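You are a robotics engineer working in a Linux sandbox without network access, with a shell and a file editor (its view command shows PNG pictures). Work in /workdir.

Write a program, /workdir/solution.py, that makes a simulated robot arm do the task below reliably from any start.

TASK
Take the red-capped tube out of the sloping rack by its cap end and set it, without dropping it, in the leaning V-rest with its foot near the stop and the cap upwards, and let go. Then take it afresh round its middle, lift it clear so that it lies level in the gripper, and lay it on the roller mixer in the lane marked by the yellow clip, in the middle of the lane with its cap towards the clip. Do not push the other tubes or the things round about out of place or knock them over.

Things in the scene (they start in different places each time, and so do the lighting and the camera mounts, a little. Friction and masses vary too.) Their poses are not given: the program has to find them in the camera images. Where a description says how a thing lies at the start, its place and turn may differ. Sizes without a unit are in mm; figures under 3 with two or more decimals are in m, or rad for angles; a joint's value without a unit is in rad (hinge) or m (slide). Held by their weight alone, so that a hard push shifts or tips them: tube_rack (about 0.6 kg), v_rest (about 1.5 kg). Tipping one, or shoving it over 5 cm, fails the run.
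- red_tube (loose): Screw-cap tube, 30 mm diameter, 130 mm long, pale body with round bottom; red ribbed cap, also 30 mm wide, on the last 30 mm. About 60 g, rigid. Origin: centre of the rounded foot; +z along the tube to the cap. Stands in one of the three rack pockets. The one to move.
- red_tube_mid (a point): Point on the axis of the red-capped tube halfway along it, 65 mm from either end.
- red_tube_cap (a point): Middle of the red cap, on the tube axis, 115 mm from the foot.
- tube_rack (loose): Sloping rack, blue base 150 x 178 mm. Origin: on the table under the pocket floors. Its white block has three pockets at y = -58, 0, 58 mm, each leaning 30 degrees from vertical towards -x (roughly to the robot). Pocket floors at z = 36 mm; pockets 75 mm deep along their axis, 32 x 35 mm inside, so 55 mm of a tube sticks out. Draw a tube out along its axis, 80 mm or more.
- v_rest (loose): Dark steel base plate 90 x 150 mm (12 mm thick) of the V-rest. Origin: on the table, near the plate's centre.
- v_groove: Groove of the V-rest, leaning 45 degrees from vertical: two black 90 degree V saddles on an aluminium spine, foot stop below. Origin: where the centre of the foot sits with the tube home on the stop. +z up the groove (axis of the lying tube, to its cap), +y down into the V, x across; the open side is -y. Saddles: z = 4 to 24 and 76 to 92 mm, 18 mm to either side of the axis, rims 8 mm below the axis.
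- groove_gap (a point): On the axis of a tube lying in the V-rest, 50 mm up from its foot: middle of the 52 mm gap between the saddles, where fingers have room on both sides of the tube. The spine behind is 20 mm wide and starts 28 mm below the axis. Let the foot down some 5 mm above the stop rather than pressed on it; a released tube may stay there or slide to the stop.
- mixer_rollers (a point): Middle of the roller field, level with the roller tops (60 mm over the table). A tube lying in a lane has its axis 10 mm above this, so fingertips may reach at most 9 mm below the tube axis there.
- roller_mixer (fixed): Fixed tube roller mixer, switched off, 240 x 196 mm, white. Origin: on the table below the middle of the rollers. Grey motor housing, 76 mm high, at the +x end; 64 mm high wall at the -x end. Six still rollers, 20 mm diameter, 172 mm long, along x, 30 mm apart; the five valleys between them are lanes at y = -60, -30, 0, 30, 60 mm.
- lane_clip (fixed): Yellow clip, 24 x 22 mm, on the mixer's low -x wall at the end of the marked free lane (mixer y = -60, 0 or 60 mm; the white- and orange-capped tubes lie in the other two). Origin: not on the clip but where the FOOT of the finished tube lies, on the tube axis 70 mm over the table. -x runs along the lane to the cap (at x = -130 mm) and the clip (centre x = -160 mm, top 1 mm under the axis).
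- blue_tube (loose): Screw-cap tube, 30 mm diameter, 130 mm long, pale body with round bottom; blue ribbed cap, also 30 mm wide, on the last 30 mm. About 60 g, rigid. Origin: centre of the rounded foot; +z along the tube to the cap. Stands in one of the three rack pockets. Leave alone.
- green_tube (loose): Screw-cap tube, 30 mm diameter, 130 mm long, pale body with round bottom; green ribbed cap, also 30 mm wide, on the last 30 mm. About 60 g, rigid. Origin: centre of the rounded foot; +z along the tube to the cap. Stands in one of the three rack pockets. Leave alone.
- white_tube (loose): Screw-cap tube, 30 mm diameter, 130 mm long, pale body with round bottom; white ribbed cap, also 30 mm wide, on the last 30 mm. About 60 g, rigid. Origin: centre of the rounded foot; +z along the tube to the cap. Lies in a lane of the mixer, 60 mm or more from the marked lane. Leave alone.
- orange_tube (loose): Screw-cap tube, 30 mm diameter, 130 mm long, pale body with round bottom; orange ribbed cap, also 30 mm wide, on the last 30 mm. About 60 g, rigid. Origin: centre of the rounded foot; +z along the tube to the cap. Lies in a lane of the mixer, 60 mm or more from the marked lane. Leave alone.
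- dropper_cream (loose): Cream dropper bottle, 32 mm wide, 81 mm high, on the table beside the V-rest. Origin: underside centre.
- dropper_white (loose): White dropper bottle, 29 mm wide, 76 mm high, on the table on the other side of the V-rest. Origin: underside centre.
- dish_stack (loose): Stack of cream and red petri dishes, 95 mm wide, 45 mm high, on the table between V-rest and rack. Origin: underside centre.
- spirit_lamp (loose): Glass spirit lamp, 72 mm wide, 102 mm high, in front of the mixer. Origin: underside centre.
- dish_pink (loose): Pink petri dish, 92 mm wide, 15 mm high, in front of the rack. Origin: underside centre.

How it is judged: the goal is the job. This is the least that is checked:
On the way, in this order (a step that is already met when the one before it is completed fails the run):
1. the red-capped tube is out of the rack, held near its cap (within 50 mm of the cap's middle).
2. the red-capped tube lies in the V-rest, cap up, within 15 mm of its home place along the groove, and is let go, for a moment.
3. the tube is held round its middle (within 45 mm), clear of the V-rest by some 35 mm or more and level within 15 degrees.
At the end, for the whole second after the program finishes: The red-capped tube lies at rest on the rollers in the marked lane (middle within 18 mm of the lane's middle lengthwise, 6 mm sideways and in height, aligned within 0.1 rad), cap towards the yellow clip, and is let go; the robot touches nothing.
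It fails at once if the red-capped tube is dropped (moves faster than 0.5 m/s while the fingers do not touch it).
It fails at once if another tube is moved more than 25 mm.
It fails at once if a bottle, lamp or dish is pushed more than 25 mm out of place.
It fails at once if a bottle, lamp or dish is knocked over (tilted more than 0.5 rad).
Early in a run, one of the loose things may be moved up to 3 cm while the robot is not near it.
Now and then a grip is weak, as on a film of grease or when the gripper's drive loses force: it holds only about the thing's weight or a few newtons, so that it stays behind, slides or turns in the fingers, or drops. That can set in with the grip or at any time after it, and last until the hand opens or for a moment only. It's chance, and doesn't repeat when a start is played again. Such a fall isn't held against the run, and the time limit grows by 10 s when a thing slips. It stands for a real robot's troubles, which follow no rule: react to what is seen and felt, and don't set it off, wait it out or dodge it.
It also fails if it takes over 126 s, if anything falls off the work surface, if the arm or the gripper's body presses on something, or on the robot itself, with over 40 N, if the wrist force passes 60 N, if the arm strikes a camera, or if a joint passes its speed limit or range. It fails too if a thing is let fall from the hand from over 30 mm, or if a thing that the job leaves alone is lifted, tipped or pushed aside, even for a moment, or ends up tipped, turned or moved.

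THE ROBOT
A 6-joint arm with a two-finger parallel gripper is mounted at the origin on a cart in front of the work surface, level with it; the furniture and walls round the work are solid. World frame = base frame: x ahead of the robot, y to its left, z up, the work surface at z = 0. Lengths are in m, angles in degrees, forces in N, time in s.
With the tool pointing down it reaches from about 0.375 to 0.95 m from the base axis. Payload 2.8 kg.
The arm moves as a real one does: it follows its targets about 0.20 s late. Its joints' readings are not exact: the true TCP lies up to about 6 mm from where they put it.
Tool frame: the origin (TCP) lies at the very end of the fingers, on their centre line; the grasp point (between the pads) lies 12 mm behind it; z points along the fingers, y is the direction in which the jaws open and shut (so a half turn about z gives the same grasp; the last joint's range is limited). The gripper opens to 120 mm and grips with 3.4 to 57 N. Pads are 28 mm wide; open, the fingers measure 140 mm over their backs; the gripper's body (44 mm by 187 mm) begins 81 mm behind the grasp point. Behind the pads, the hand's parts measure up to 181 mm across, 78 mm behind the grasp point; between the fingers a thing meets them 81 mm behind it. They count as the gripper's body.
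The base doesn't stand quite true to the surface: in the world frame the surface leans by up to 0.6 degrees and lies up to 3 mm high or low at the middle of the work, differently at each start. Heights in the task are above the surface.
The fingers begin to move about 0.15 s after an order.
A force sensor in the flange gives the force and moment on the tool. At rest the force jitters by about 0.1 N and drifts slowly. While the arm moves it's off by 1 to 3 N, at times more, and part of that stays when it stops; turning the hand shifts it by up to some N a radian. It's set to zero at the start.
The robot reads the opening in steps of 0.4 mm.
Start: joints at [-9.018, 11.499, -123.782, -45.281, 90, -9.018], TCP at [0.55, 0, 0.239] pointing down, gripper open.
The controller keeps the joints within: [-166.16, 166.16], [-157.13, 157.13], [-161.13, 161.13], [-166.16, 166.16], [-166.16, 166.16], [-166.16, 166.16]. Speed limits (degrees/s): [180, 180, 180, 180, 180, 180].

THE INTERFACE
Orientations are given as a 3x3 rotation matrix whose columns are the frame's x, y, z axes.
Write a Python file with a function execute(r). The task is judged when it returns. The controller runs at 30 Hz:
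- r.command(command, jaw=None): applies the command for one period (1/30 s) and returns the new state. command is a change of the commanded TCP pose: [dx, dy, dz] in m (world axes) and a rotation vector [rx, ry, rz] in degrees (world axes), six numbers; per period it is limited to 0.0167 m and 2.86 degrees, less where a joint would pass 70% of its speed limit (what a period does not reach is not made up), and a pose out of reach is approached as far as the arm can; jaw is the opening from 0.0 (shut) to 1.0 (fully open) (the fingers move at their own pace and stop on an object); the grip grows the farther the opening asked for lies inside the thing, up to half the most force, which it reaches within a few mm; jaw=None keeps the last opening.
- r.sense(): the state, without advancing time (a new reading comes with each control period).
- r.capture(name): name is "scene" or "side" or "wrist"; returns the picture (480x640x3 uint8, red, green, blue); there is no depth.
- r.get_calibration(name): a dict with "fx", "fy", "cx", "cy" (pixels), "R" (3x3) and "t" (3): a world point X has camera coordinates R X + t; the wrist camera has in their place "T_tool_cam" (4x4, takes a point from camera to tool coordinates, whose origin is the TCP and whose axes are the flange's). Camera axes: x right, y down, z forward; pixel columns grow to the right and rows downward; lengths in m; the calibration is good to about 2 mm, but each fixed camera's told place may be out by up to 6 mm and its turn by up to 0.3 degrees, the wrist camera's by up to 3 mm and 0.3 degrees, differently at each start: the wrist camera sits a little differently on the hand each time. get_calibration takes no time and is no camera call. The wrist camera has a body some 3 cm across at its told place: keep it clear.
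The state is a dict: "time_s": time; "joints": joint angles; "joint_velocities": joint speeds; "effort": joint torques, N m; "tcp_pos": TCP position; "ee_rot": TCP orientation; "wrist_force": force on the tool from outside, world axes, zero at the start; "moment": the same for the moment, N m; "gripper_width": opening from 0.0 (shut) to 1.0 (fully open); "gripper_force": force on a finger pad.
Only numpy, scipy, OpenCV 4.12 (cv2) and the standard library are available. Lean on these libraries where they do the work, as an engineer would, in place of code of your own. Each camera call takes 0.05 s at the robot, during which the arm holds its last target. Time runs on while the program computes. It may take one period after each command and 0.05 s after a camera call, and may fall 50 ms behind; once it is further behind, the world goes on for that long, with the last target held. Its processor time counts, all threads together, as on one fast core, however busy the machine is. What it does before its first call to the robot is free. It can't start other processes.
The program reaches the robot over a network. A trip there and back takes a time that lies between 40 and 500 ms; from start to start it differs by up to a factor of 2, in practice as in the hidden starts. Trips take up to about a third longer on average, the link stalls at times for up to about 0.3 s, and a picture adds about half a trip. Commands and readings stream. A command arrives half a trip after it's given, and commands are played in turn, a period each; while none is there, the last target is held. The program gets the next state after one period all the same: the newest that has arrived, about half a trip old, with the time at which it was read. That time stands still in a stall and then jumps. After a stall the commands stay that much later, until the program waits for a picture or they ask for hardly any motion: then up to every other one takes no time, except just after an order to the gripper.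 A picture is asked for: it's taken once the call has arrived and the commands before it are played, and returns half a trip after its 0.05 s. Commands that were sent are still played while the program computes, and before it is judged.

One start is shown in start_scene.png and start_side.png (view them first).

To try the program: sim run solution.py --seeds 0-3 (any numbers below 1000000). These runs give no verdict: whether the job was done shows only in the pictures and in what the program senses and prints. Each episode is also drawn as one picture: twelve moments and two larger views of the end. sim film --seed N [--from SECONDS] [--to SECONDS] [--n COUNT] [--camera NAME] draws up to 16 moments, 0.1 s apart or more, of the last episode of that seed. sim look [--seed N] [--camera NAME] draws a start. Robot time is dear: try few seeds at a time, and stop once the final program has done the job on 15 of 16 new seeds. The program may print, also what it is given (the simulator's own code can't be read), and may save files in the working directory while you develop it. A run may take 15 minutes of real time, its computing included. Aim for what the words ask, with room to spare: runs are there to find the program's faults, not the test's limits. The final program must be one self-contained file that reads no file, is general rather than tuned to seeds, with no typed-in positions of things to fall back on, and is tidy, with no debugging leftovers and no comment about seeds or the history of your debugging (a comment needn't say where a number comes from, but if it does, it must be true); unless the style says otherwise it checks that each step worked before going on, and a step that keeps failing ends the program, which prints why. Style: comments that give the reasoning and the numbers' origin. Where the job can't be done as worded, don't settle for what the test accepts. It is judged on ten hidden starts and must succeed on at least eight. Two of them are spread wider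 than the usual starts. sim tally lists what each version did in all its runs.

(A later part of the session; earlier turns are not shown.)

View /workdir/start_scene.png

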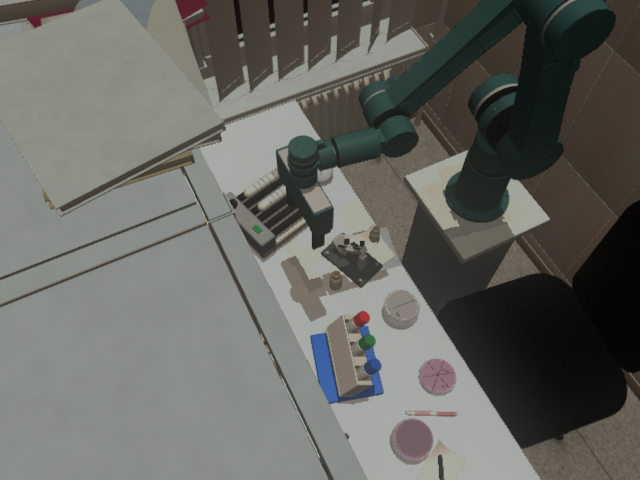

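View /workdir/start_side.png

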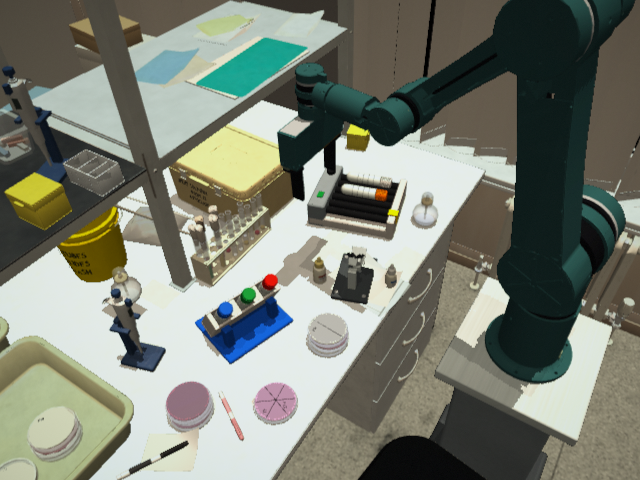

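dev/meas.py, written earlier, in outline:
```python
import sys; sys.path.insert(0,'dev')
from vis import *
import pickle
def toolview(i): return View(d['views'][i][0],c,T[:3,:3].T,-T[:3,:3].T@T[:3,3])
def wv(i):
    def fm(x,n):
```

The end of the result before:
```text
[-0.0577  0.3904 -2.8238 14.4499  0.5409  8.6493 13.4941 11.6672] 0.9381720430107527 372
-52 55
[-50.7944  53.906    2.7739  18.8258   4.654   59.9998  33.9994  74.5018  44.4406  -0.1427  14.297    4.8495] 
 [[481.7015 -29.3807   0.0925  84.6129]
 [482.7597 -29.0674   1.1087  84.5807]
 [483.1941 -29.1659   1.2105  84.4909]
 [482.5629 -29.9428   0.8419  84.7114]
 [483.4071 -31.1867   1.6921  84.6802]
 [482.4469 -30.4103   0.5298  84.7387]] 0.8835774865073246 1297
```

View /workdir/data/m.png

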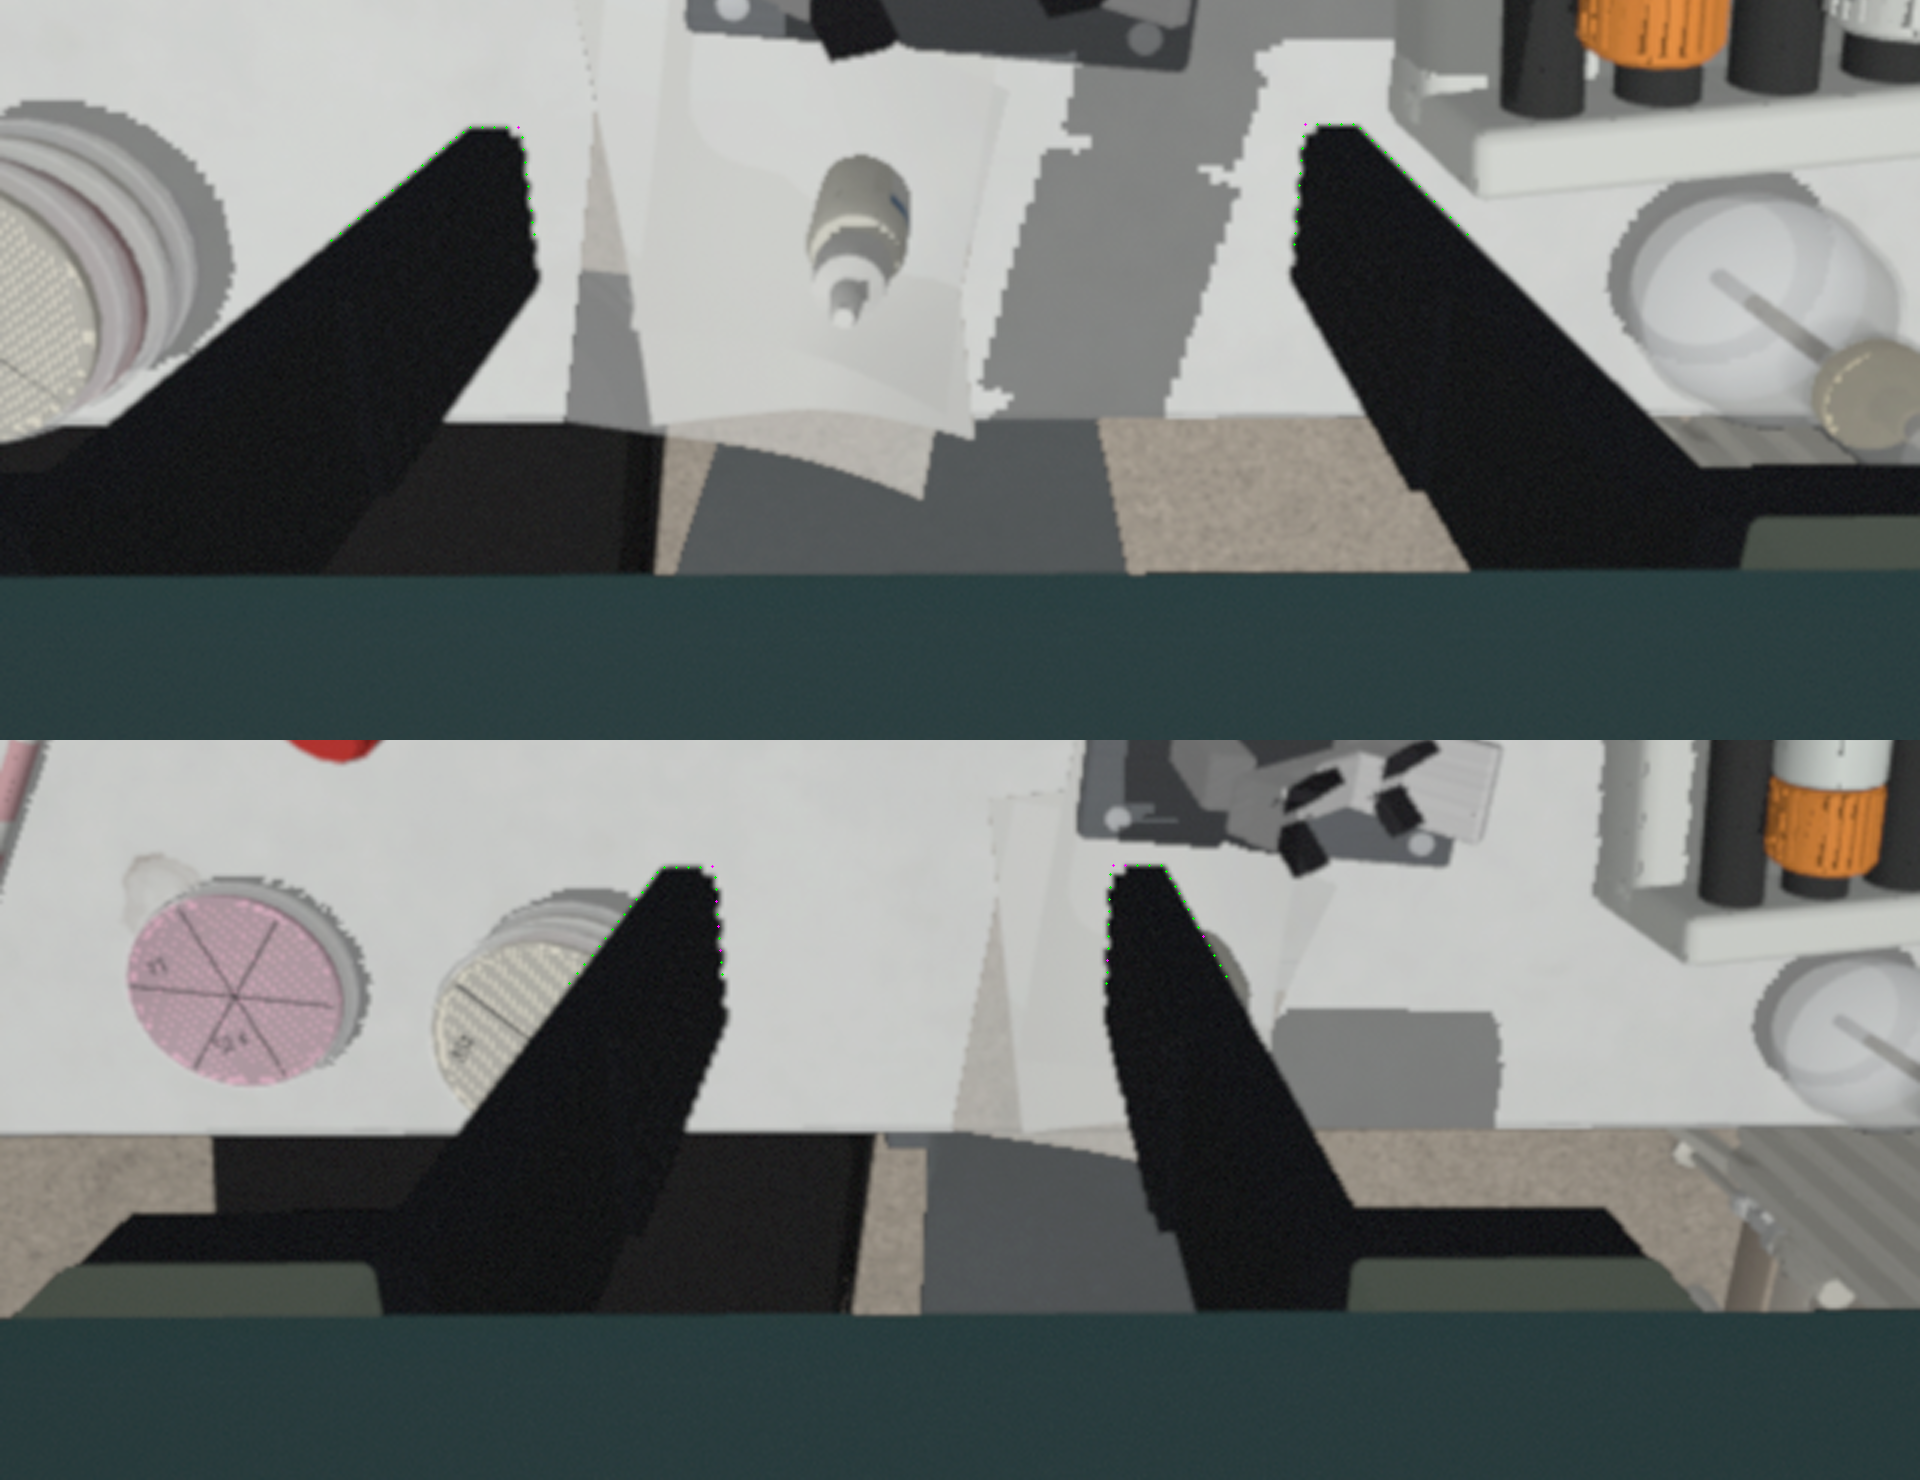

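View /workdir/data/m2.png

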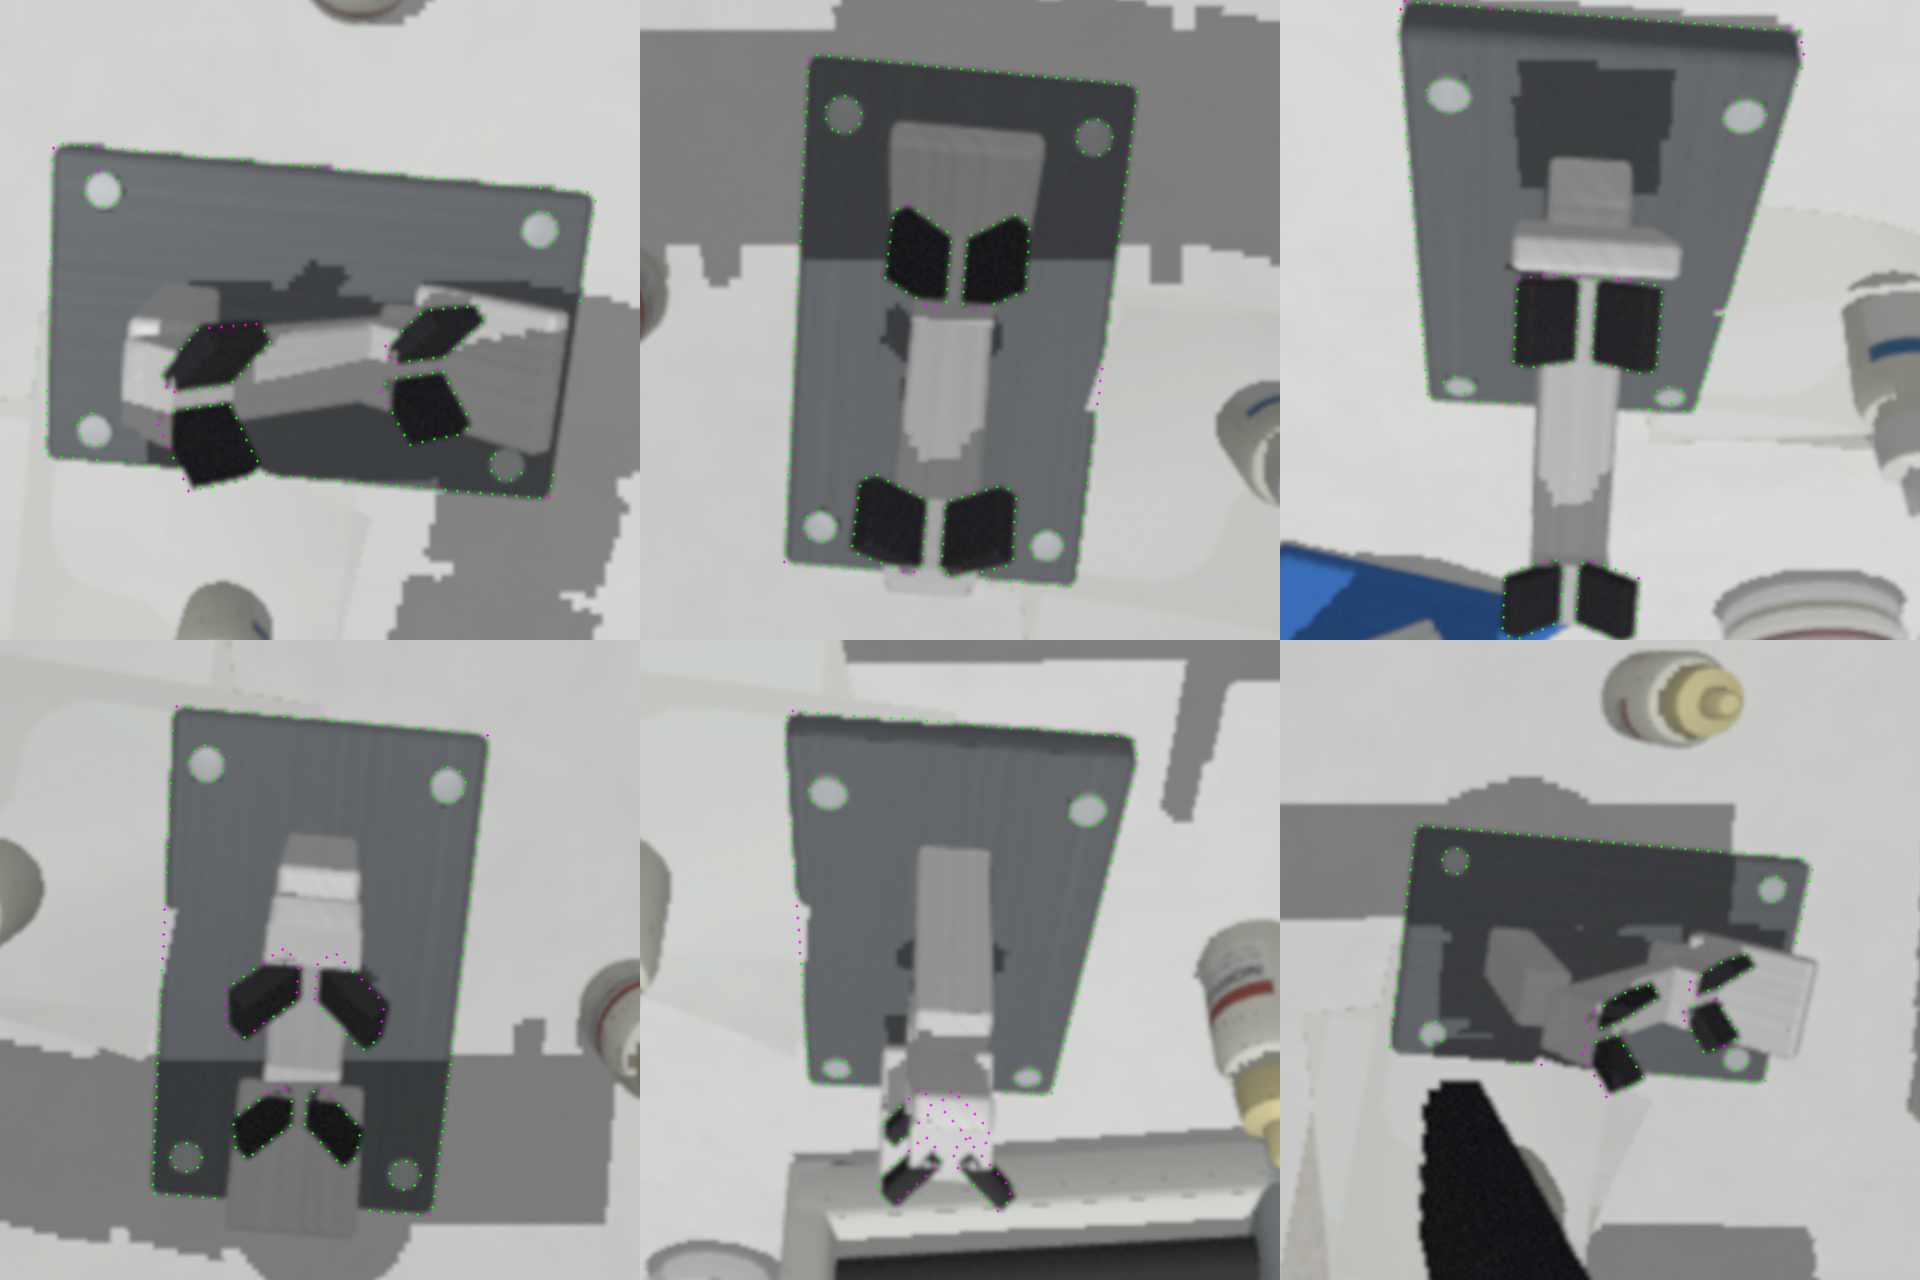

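```bash
cd /workdir; cat > dev/meas2.py <<'E'
import sys; sys.path.insert(0,'dev')
from meas import *
ids=[6,7,8,0]
def rm(x,n):
    bx,L,W,th,rad,tilt,ry,gy,by,dz=x[:10]; p=x[10+4*n:14+4*n]
    A=turn('y',-tilt); o=np.array([0,0,.036+dz/1000]); A0=turn('y',-30)
    parts=[(rings((rad,100),(rad,130))@A.T+o+[0,y/1000,0],k) for y,k in((ry,'red'),(gy,'green'),(by,None))]
    parts+=[(rings((15,70),(15,100))@A.T+o+[0,y/1000,0],None) for y in(ry,gy,by)]
    parts+=[(box((-23,26),(-82,82),(-8,76))@A0.T+o,None),(box((bx-L,bx+L),(-W,W),(1,th)),'blue')]
    R=turn('z',p[3]); return [(P@R.T+p[:3]/1000,k) for P,k in parts]
V=[wv(i) for i in ids]
def cen(v,kind,z):
    m=(shade(v.rgb,kind)>.6*v.rgb.mean(2)+10).astype('u1'); n,l,st,ce=cv2.connectedComponentsWithStats(m); u=ce[1+st[1:,4].argmax()]
    C=-v.R.T@v.t; r=v.R.T@np.r_[(u-v.c)/v.f,1]; return C+r*(z-C[2])/r[2]
a,b=cen(V[0],'red',.135),cen(V[0],'green',.135); yaw=np.degrees(np.arctan2(*(b-a)[1::-1]))-90; o=b*1000+turn('z',yaw)@[58,0,0]; print(a,b,yaw,o)
best=[]
for bx in range(-40,20,3):
    x0=np.r_[bx,75,89,8,15,30,-58,0,58,0,[o[0],o[1],0,yaw]*4]
    best.append((sum(find_edges(V[n],k,at,nm,4)[0].sum() for n in range(4) for k,_,_,_,at,nm in outline(V[n],rm(x0,n))),bx))
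bx=max(best)[1]
x,q,n=fit(V,rm,np.r_[bx,75,89,8,15,30,-58,0,58,0,[o[0],o[1],0,yaw]*4],np.r_[5,.1,.1,3,1,2,1,1,1,2,[3,3,3,1]*4],(8,6,4,3,2,2)); print(x[:10],'\n',x[10:].reshape(-1,4),q,n)
ims=[draw(V[n],rm(x,n),2) for n in range(3)]
ids=[9,11,1]
def mm(x,n):
    cx,cl,cw,x0,x1,rr,bx,by,bz,bl,bw=x[:11]; p=x[11+4*n:15+4*n]
    Y=turn('y',90)
    parts=[(box((cx-cl,cx+cl),(-60-cw,-60+cw),(64,69)),'yellow'),(box((bx-bl,bx+bl),(by-bw,by+bw),(76,bz)),'green')]
    parts+=[(rings((16,-68),(16,68))@Y.T+[0,y,.07],None) for y in(0,.06)]
    parts+=[(box((x1,130),(-98,98),(0,76)),None),(box((-110,x0),(-98,98),(0,64)),None)]
    parts+=[(rings((rr,-90),(rr,90))@Y.T+[0,y/1000,.05],'black') for y in range(-75,76,30)]
    R=turn('z',p[3]); return [(P@R.T+p[:3]/1000,k) for P,k in parts]
V=[wv(i) for i in ids]
a,b=cen(V[0],'yellow',.069),cen(V[0],'green',.079); print(a,b)
best=[]
for yaw in np.arange(-5,15,1.):
    o=a*1000-turn('z',yaw)@[-95,-60,0]; g=turn('z',-yaw)@(b*1000-o)
    x0=np.r_[-95,12,11,-86,86,10,g[0],g[1],79,8,11,[o[0],o[1],0,yaw]*3]
    best.append((sum(find_edges(V[n],k,at,nm,3)[0].sum() for n in range(2) for k,_,_,_,at,nm in outline(V[n],mm(x0,n))),yaw,x0))
x0=max(best,key=lambda b:b[:2])[2]
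x,q,n=fit(V,mm,x0,np.r_[.01,1,1,.01,.01,1,3,3,2,3,3,[3,3,3,1]*3],(6,6,4,3,2,2)); print(x[:11],'\n',x[11:].reshape(-1,4),q,n)
sheet(ims+[draw(V[n],mm(x,n),2) for n in range(3)])
E
python3 dev/meas2.py
```

View /workdir/data/m.png

```text
[0.5342 0.253  0.135 ] [0.5646 0.3033 0.135 ] -31.149757915014938 [614.2236 273.2796 135.    ]
[-16.703   74.992   88.9889   5.413   14.6885  29.744  -58.4776   0.048   58.      -1.5164] 
 [[613.824  272.7589  -1.5946 -31.4344]
 [614.4843 272.096   -1.4268 -31.418 ]
 [613.6118 274.7883  -0.6602 -31.4696]
 [613.0148 276.3472   0.7692 -31.5282]] 0.8587479935794543 623
[ 0.4697 -0.1931  0.069 ] [ 0.6312 -0.1902  0.079 ]
[-95.      11.5178  11.0463 -86.      86.       9.7658  66.641  -70.2122  78.4453   7.5368  11.4502] 
 [[ 558.3527 -126.3779    0.2563    5.5721]
 [ 558.6673 -126.4926    0.3862    5.4945]
 [ 558.7558 -126.974    -2.8665    4.8349]] 0.3076923076923077 1040
```

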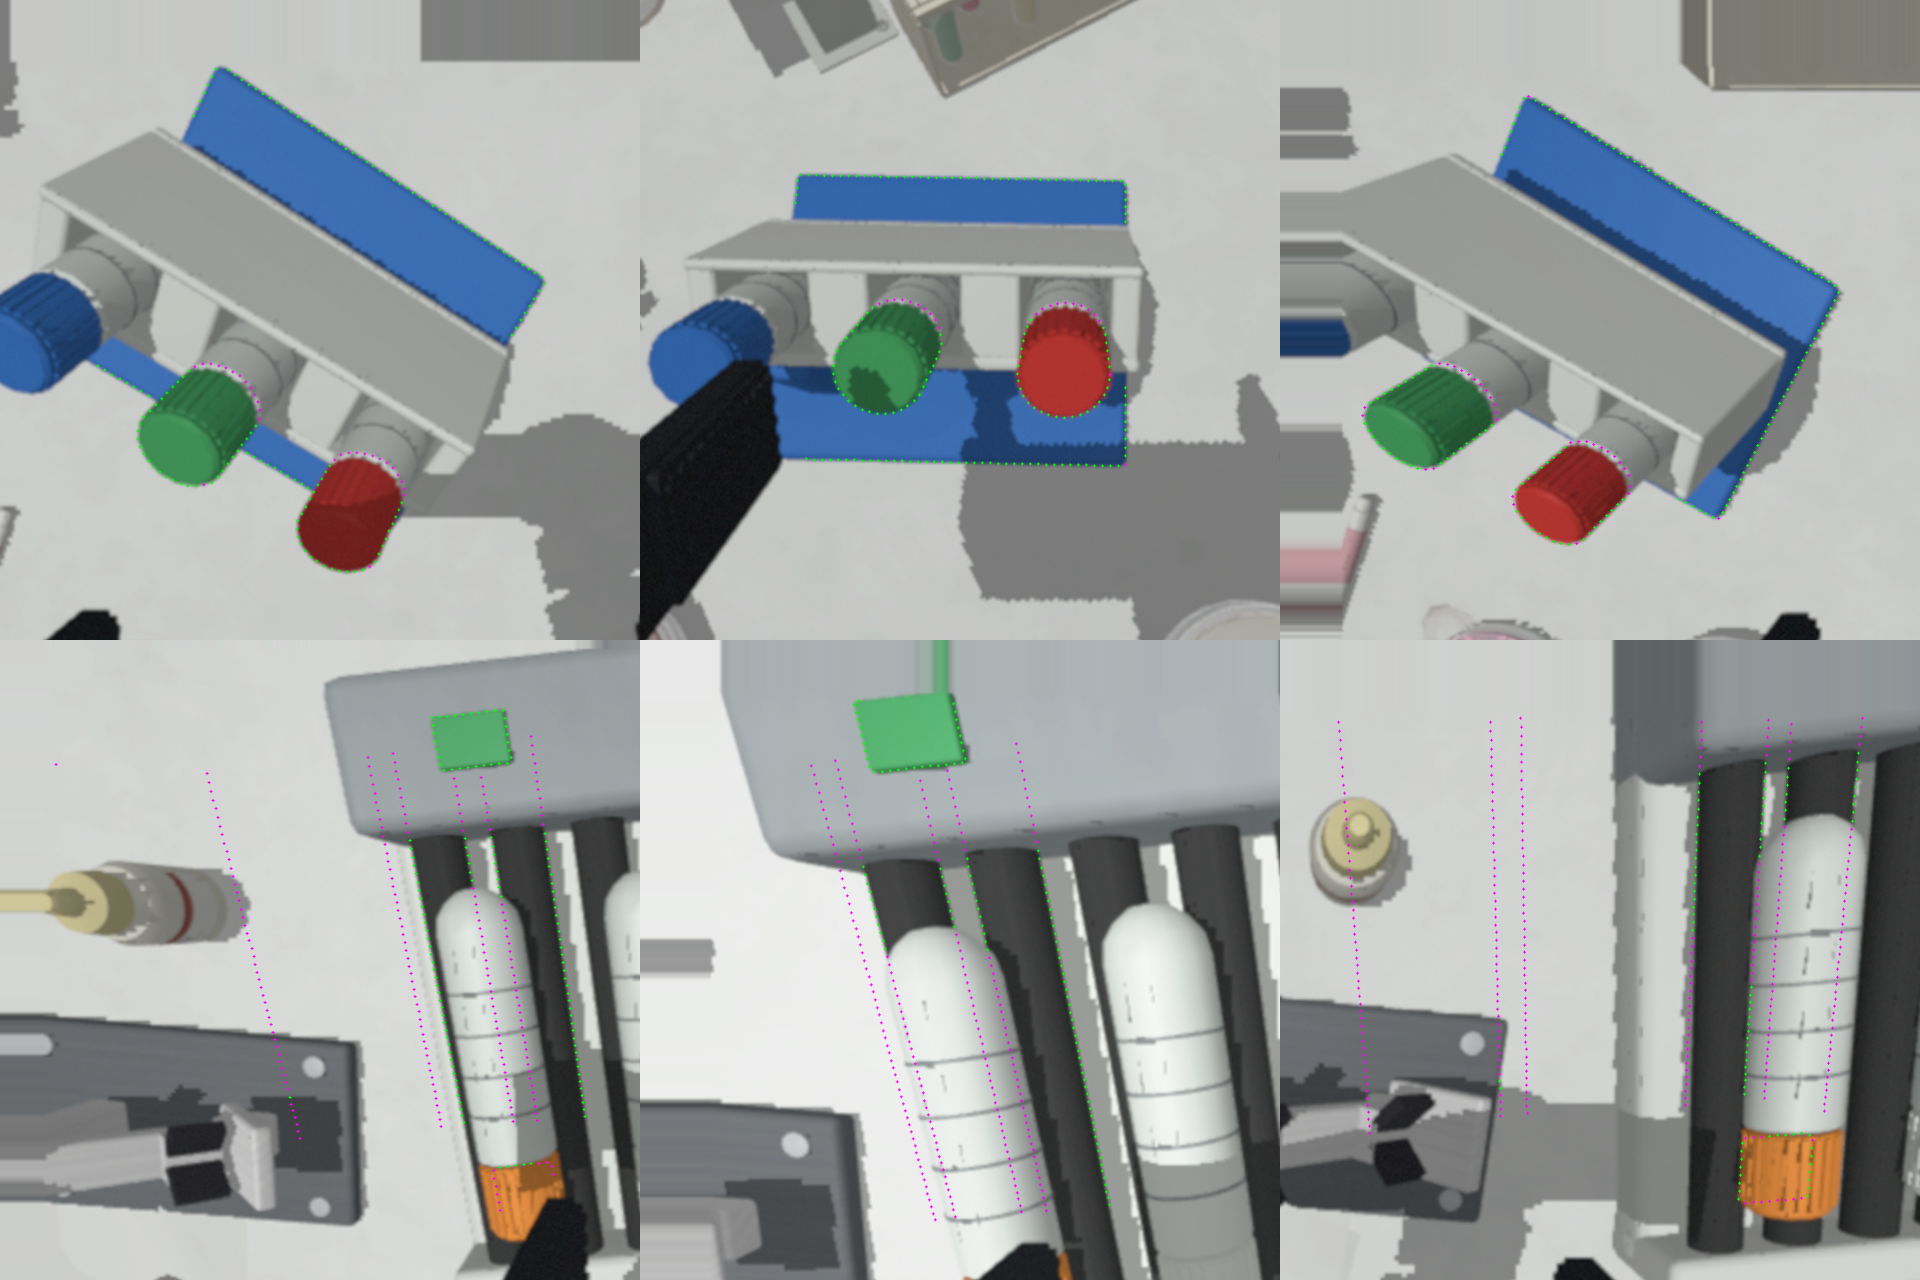

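```bash
cd /workdir; python3 - <<'E'
s=open('dev/meas2.py').read()
s=s.replace("m=(shade(v.rgb,kind)>.6*v.rgb.mean(2)+10).astype('u1')","m=((shade(v.rgb,kind)>.6*v.rgb.mean(2)+10)&((kind!='yellow')|(v.rgb[...,1]>.7*v.rgb[...,0]))).astype('u1')")
s=s.replace("rings((rad,100),(rad,130))@A.T","rings((rad,by),(rad,128.5),(rad-1.5,130))@A.T").replace("(by,None))]","(58,None))]").replace("for y in(ry,gy,by)","for y in(ry,gy,58)").replace("-58,0,58,0,[","-58,0,103,0,[").replace("np.r_[5,.1,.1,3,1,2,1,1,1,2,","np.r_[5,.1,.1,3,1,2,1,1,2,2,")
open('dev/meas2.py','w').write(s)
E
python3 dev/meas2.py
```

View /workdir/data/m.png

```text
[0.5342 0.253  0.135 ] [0.5646 0.3033 0.135 ] -31.149757915014938 [614.2236 273.2796 135.    ]
[-16.3352  74.9759  88.9913   5.3082  14.786   29.8883 -58.4594   0.1755 102.21    -1.169 ] 
 [[613.417  272.8936  -1.134  -31.4623]
 [614.169  272.3104  -1.2088 -31.4138]
 [613.3863 275.0222  -0.7528 -31.471 ]
 [612.6987 276.5354   0.7263 -31.5012]] 0.9837925445705025 617
[ 0.4396 -0.3183  0.069 ] [ 0.6312 -0.1902  0.079 ]
[-95.0001  12.272   10.6802 -86.      86.       9.8296 111.0186  49.7013  78.7004   7.5687  11.4826] 
 [[ 526.1876 -249.7241   -1.4243    5.6571]
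 [ 526.5358 -249.6169   -1.2179    5.64  ]
 [ 529.0798 -251.0545   -2.3233    6.0126]] 0.975929978118162 914
```

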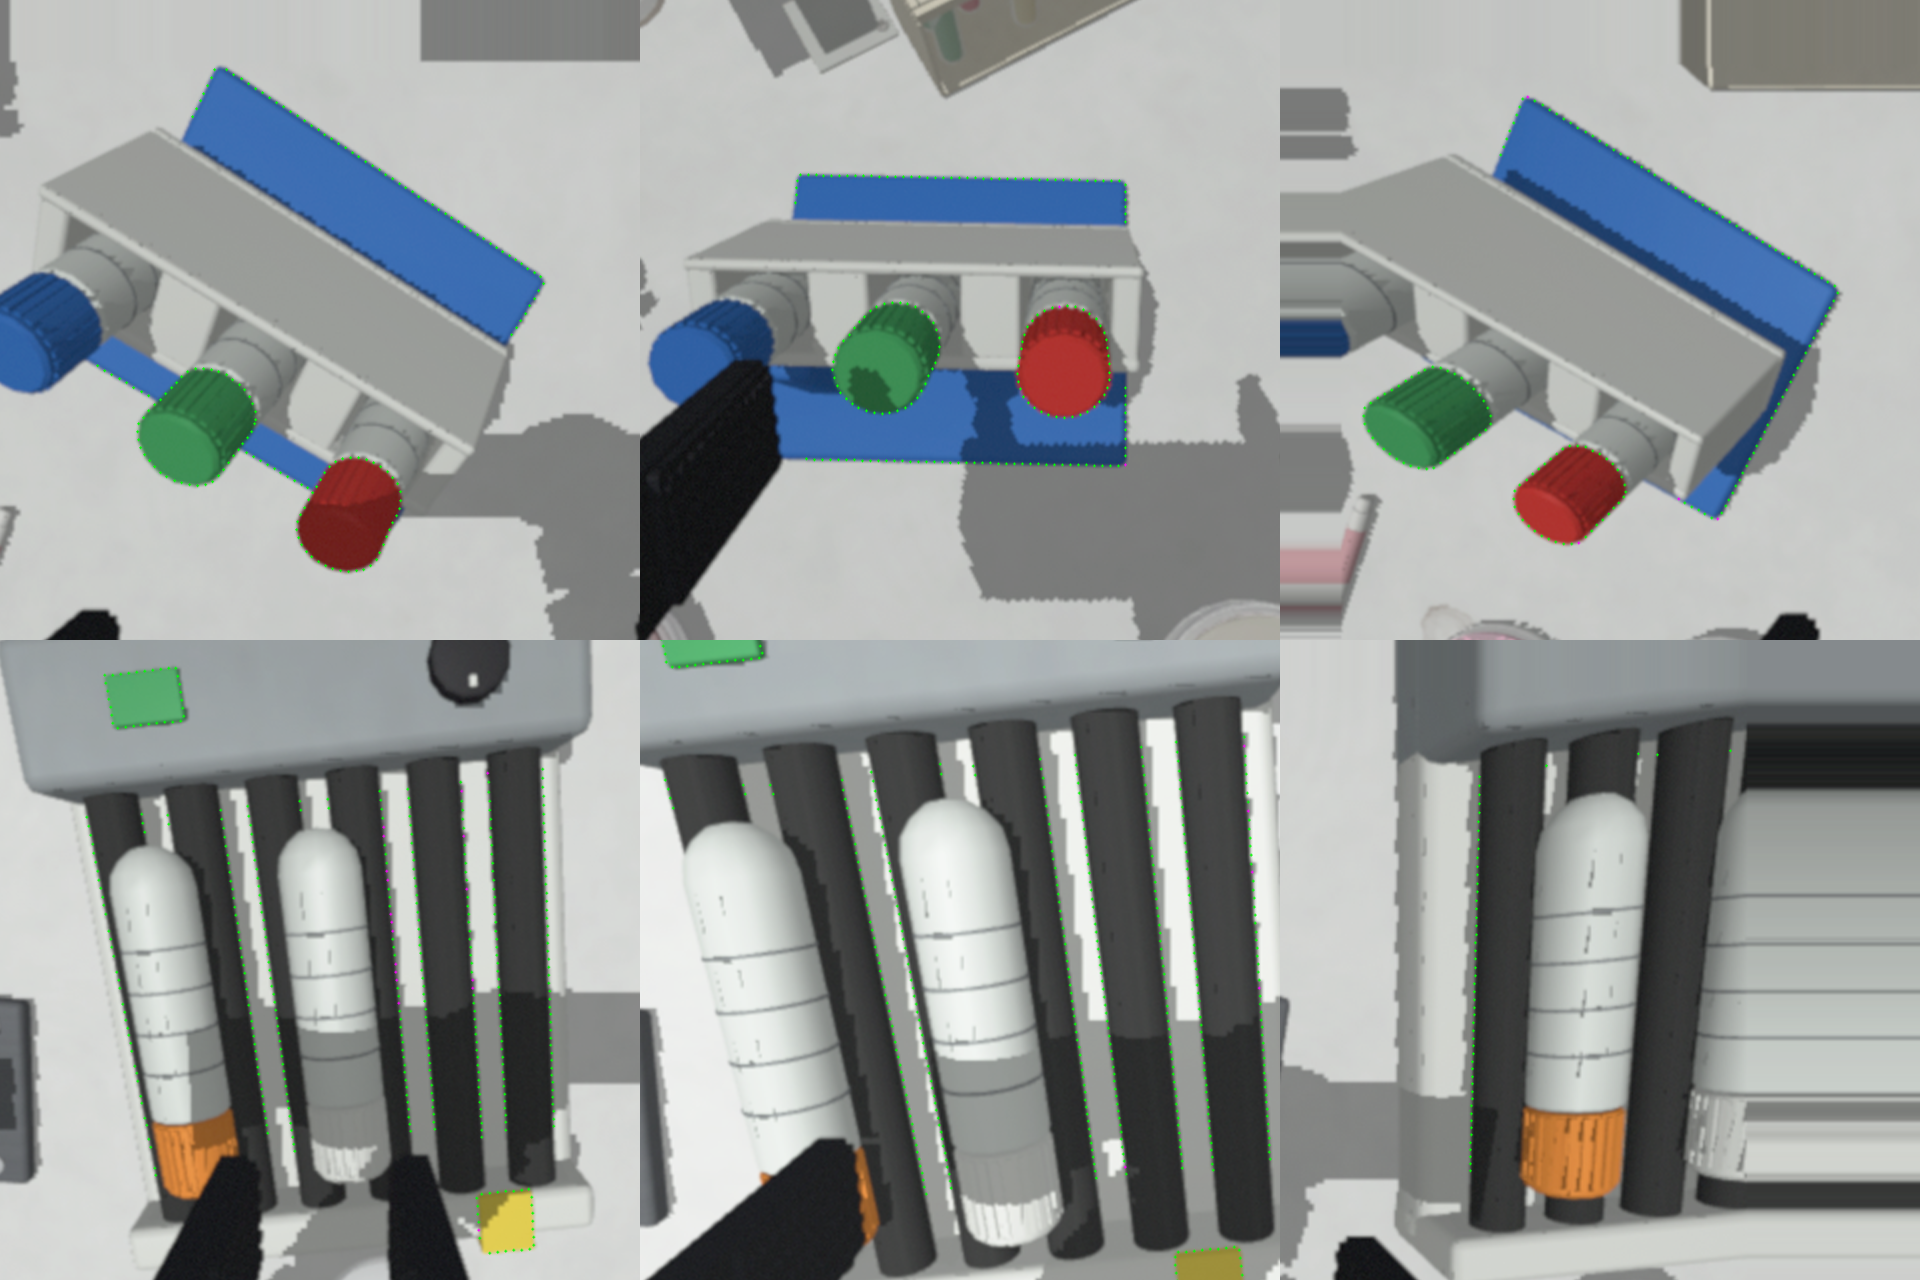

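```bash
cd /workdir; cat > dev/meas3.py <<'E'
import sys; sys.path.insert(0,'dev')
from meas import *
ids=[1,4,6,7,8,9,10]
def fm(x,n):
    w=d['views'][ids[n]][1]['gripper_width']*60
    return [(np.vstack([box((-x[3],x[3]),(s*(w+x[4]),s*(w+x[5])),(0,)),box((-x[6],x[6]),(s*(w+x[4]),s*(w+x[7])),(-70,))])+x[:3]/1000,'black') for s in(1,-1)]
V=[toolview(i) for i in ids]
for v in V: v.hidden[375:]=1
x,q,n=fit(V,fm,[0,0,-1,14,0,9,14,12],[3]*8); print(x,q,n)
ims=[draw(V[n],fm(x,n),3,False)[780:1200,320:1600] for n in (1,4,5)]
sheet(ims,n=1)
ids=[1,2,3,4,8,0]
def vm(x,n):
    gx,gz,s0,s1,th,cut,sz,lo,hi=x[:9]; p=x[9+6*n:15+6*n]
    G=np.array([[0,.7071,.7071],[-1,0,0],[0,-.7071,.7071]])
    parts=[]
    for zs in((76,92),(4,24)):
        for s in(1,-1):
            B=np.array([(a,b,z) for a,b in((s0,0),(s1,0),(s1,th),(cut,th)) for z in zs])/1000
            P=np.c_[s*(B[:,0]+B[:,1])*.7071,.02121+(B[:,1]-B[:,0])*.7071,B[:,2]]
            parts.append((P@G.T+[gx/1000,0,gz/1000],'black'))
    parts.append((box((-18,18),(-12,36),(-8,0))@G.T+[gx/1000,0,gz/1000],None))
    parts.append((box((-10,10),(20,40),(-8,94))@G.T+[gx/1000,0,gz/1000],None))
    for a in(1,-1):
        for b in(1,-1): parts.append((rings((4.85,sz))+[a*.06,b*.034,0],'light'))
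    parts.append((box((-74.6,74.6),(-44.6,44.6),(lo,hi)),'dark'))
    R=turn('z',p[3])@turn('x',p[4])@turn('y',p[5]); return [(P@R.T+p[:3]/1000,k) for P,k in parts]
V=[wv(i) for i in ids]
x,q,n=fit(V,vm,np.r_[-50.8,53.9,3,19,5,6,13,1,11,[482.8,-29.6,1,84.7,0,0]*6],np.r_[5,5,2,2,2,2,2,2,.01,[3,3,3,1,.2,.2]*6],(6,5,4,3,2,2)); print(x[:9],'\n',x[9:].reshape(-1,6),q,n)
ids=[9,11,1]
P0=[[526.19,-249.72,-1.42,5.66],[526.54,-249.62,-1.22,5.64],[529,-251,-2.3,6]]
def tm(x,n):
    p=np.array(P0[n]); R=turn('z',p[3]); Y=turn('y',-90); rb,rc,c0,z0,f=x[:5]
    parts=[(rings((rc,c0),(rc,128.5),(rc-1.5,130)),'red'),(rings(*[(rb*np.sin(a),f+rb*(1-np.cos(a))) for a in np.radians([15,30,45,60,75,90])],(rb,102)),'light')]
    return [((P@Y.T+[z0/1000,.06+x[5+n]/1000,.07])@R.T+p[:3]/1000,k) for P,k in parts]
V=[wv(i) for i in ids]
x,q,n=fit(V,tm,[14.5,14.8,102,58,0,0,0,0],[1,1,2,10,2,1,1,1],(12,10,8,5,3,2,2)); print(x,q,n)
sheet([draw(V[n],tm(x,n),3) for n in range(3)],'data/m2.png')
def ik(R,p):
    a=R[:,2]; W=p-.24006*a; q1=np.arctan2(W[1],W[0])-np.arcsin(.08623/np.hypot(*W[:2])); R1=turn('z',np.degrees(q1))
    a1=a@R1; W=W@R1; ph=np.arctan2(-a1[2],a1[0]); q5=np.arcsin(a1[1]); ex,ez=W[0]-.19995*np.sin(ph),W[2]-.32986-.19995*np.cos(ph)
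    b=np.arccos((ex*ex+ez*ez-.41934**2-.36902**2)/(2*.41934*.36902)); q2=np.arctan2(ex,ez)-np.arctan2(.36902*np.sin(b),.41934+.36902*np.cos(b))
    M=(R1@turn('y',np.degrees(ph))@turn('z',np.degrees(q5))).T@R
    return np.degrees([q1,q2,-b,ph-q2-b,q5+np.pi/2,np.arctan2(-M[1,0],M[2,0])])
s=d['views'][5][1]; print(ik(s['ee_rot'],s['tcp_pos']),s['joints'])
D=np.diag([1.,-1,-1])
for x0 in(.42,.48,.56):
  for yw in(-40,-20,0,20,40):
    A=turn('z',yw)
    print(x0,yw,ik(A@turn('x',-45)@turn('z',-90)@D,np.array([x0,0,0])+A@[0,.06,.165]).round(),ik(A@turn('x',45)@turn('z',-90)@D,np.array([x0,0,0])+A@[0,-.06,.145]).round())
E
python3 dev/meas3.py
```

View /workdir/data/m.png

View /workdir/data/m2.png

```text
[ 1.0689  0.4803 -3.5429 13.4292  0.1655  8.6103 12.6049 11.765 ] 0.9128540305010894 918
[-50.9132  54.4443   2.8082  18.6486   4.9896   8.9808  14.5642   1.8283  10.9999] 
 [[481.4555 -29.4407  -0.6238  84.6389   0.239   -0.0449]
 [482.6518 -29.079    0.5758  84.6114   0.1474   0.0491]
 [483.1408 -28.1421   0.3357  84.5237   0.1219  -0.2417]
 [482.4159 -30.1563   0.0067  84.6643   0.4136   0.0031]
 [482.0574 -30.7624  -0.7894  84.7134   0.1022  -0.1228]
 [481.6189 -29.6035  -0.5806  84.725    0.061   -0.0066]] 0.9564183835182251 1262
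[ 15.1042  15.1482 104.8955  62.6282  -3.3273  -0.2021   0.2659  -0.6583] 0.7381703470031545 317
[  16.09     19.5641 -128.2719  -42.3436   47.2178  -67.7968] [  16.09     19.5641 -128.2719  -42.3436   47.2178  -67.7968]
0.42 -40 [   9.   23. -111.   -8.   62.  148.] [ -48.   26. -165.  -93.  134.   78.]
0.42 -20 [  14.   19. -123.  -23.   54.  134.] [ -45.   12. -149.  -48.  130.   57.]
0.42 0 [  18.   17. -138.  -48.   48.  115.] [ -39.   15. -133.  -26.  123.   41.]
0.42 20 [  20.   27. -152.  -89.   45.   90.] [ -33.   20. -120.  -12.  115.   28.]
0.42 40 [  17.   58. -160. -150.   49.   60.] [ -26.   25. -110.   -2.  107.   18.]
0.48 -40 [   8.   29. -101.   -4.   62.  148.] [ -41.   33. -157.  -98.  135.   88.]
0.48 -20 [  13.   25. -114.  -21.   54.  132.] [ -39.   19. -142.  -53.  132.   64.]
0.48 0 [  16.   23. -130.  -47.   47.  112.] [ -35.   21. -126.  -27.  125.   45.]
0.48 20 [  17.   30. -144.  -87.   45.   86.] [ -29.   26. -111.  -10.  117.   31.]
0.48 40 [  15.   50. -152. -136.   50.   56.] [-23.  31. -99.   1. 109.  20.]
0.56 -40 [  7.  38. -86.   2.  61. 147.] [ -34.   37. -145.  -98.  135.   98.]
0.56 -20 [  11.   33. -101.  -17.   53.  131.] [ -34.   27. -131.  -55.  133.   71.]
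0.56 0 [  14.   30. -118.  -44.   47.  110.] [ -30.   28. -115.  -26.  128.   50.]
0.56 20 [  15.   34. -132.  -82.   45.   83.] [-26.  34. -98.  -6. 119.  34.]
0.56 40 [  12.   47. -140. -123.   51.   53.] [-21.  40. -84.   7. 110.  22.]
```

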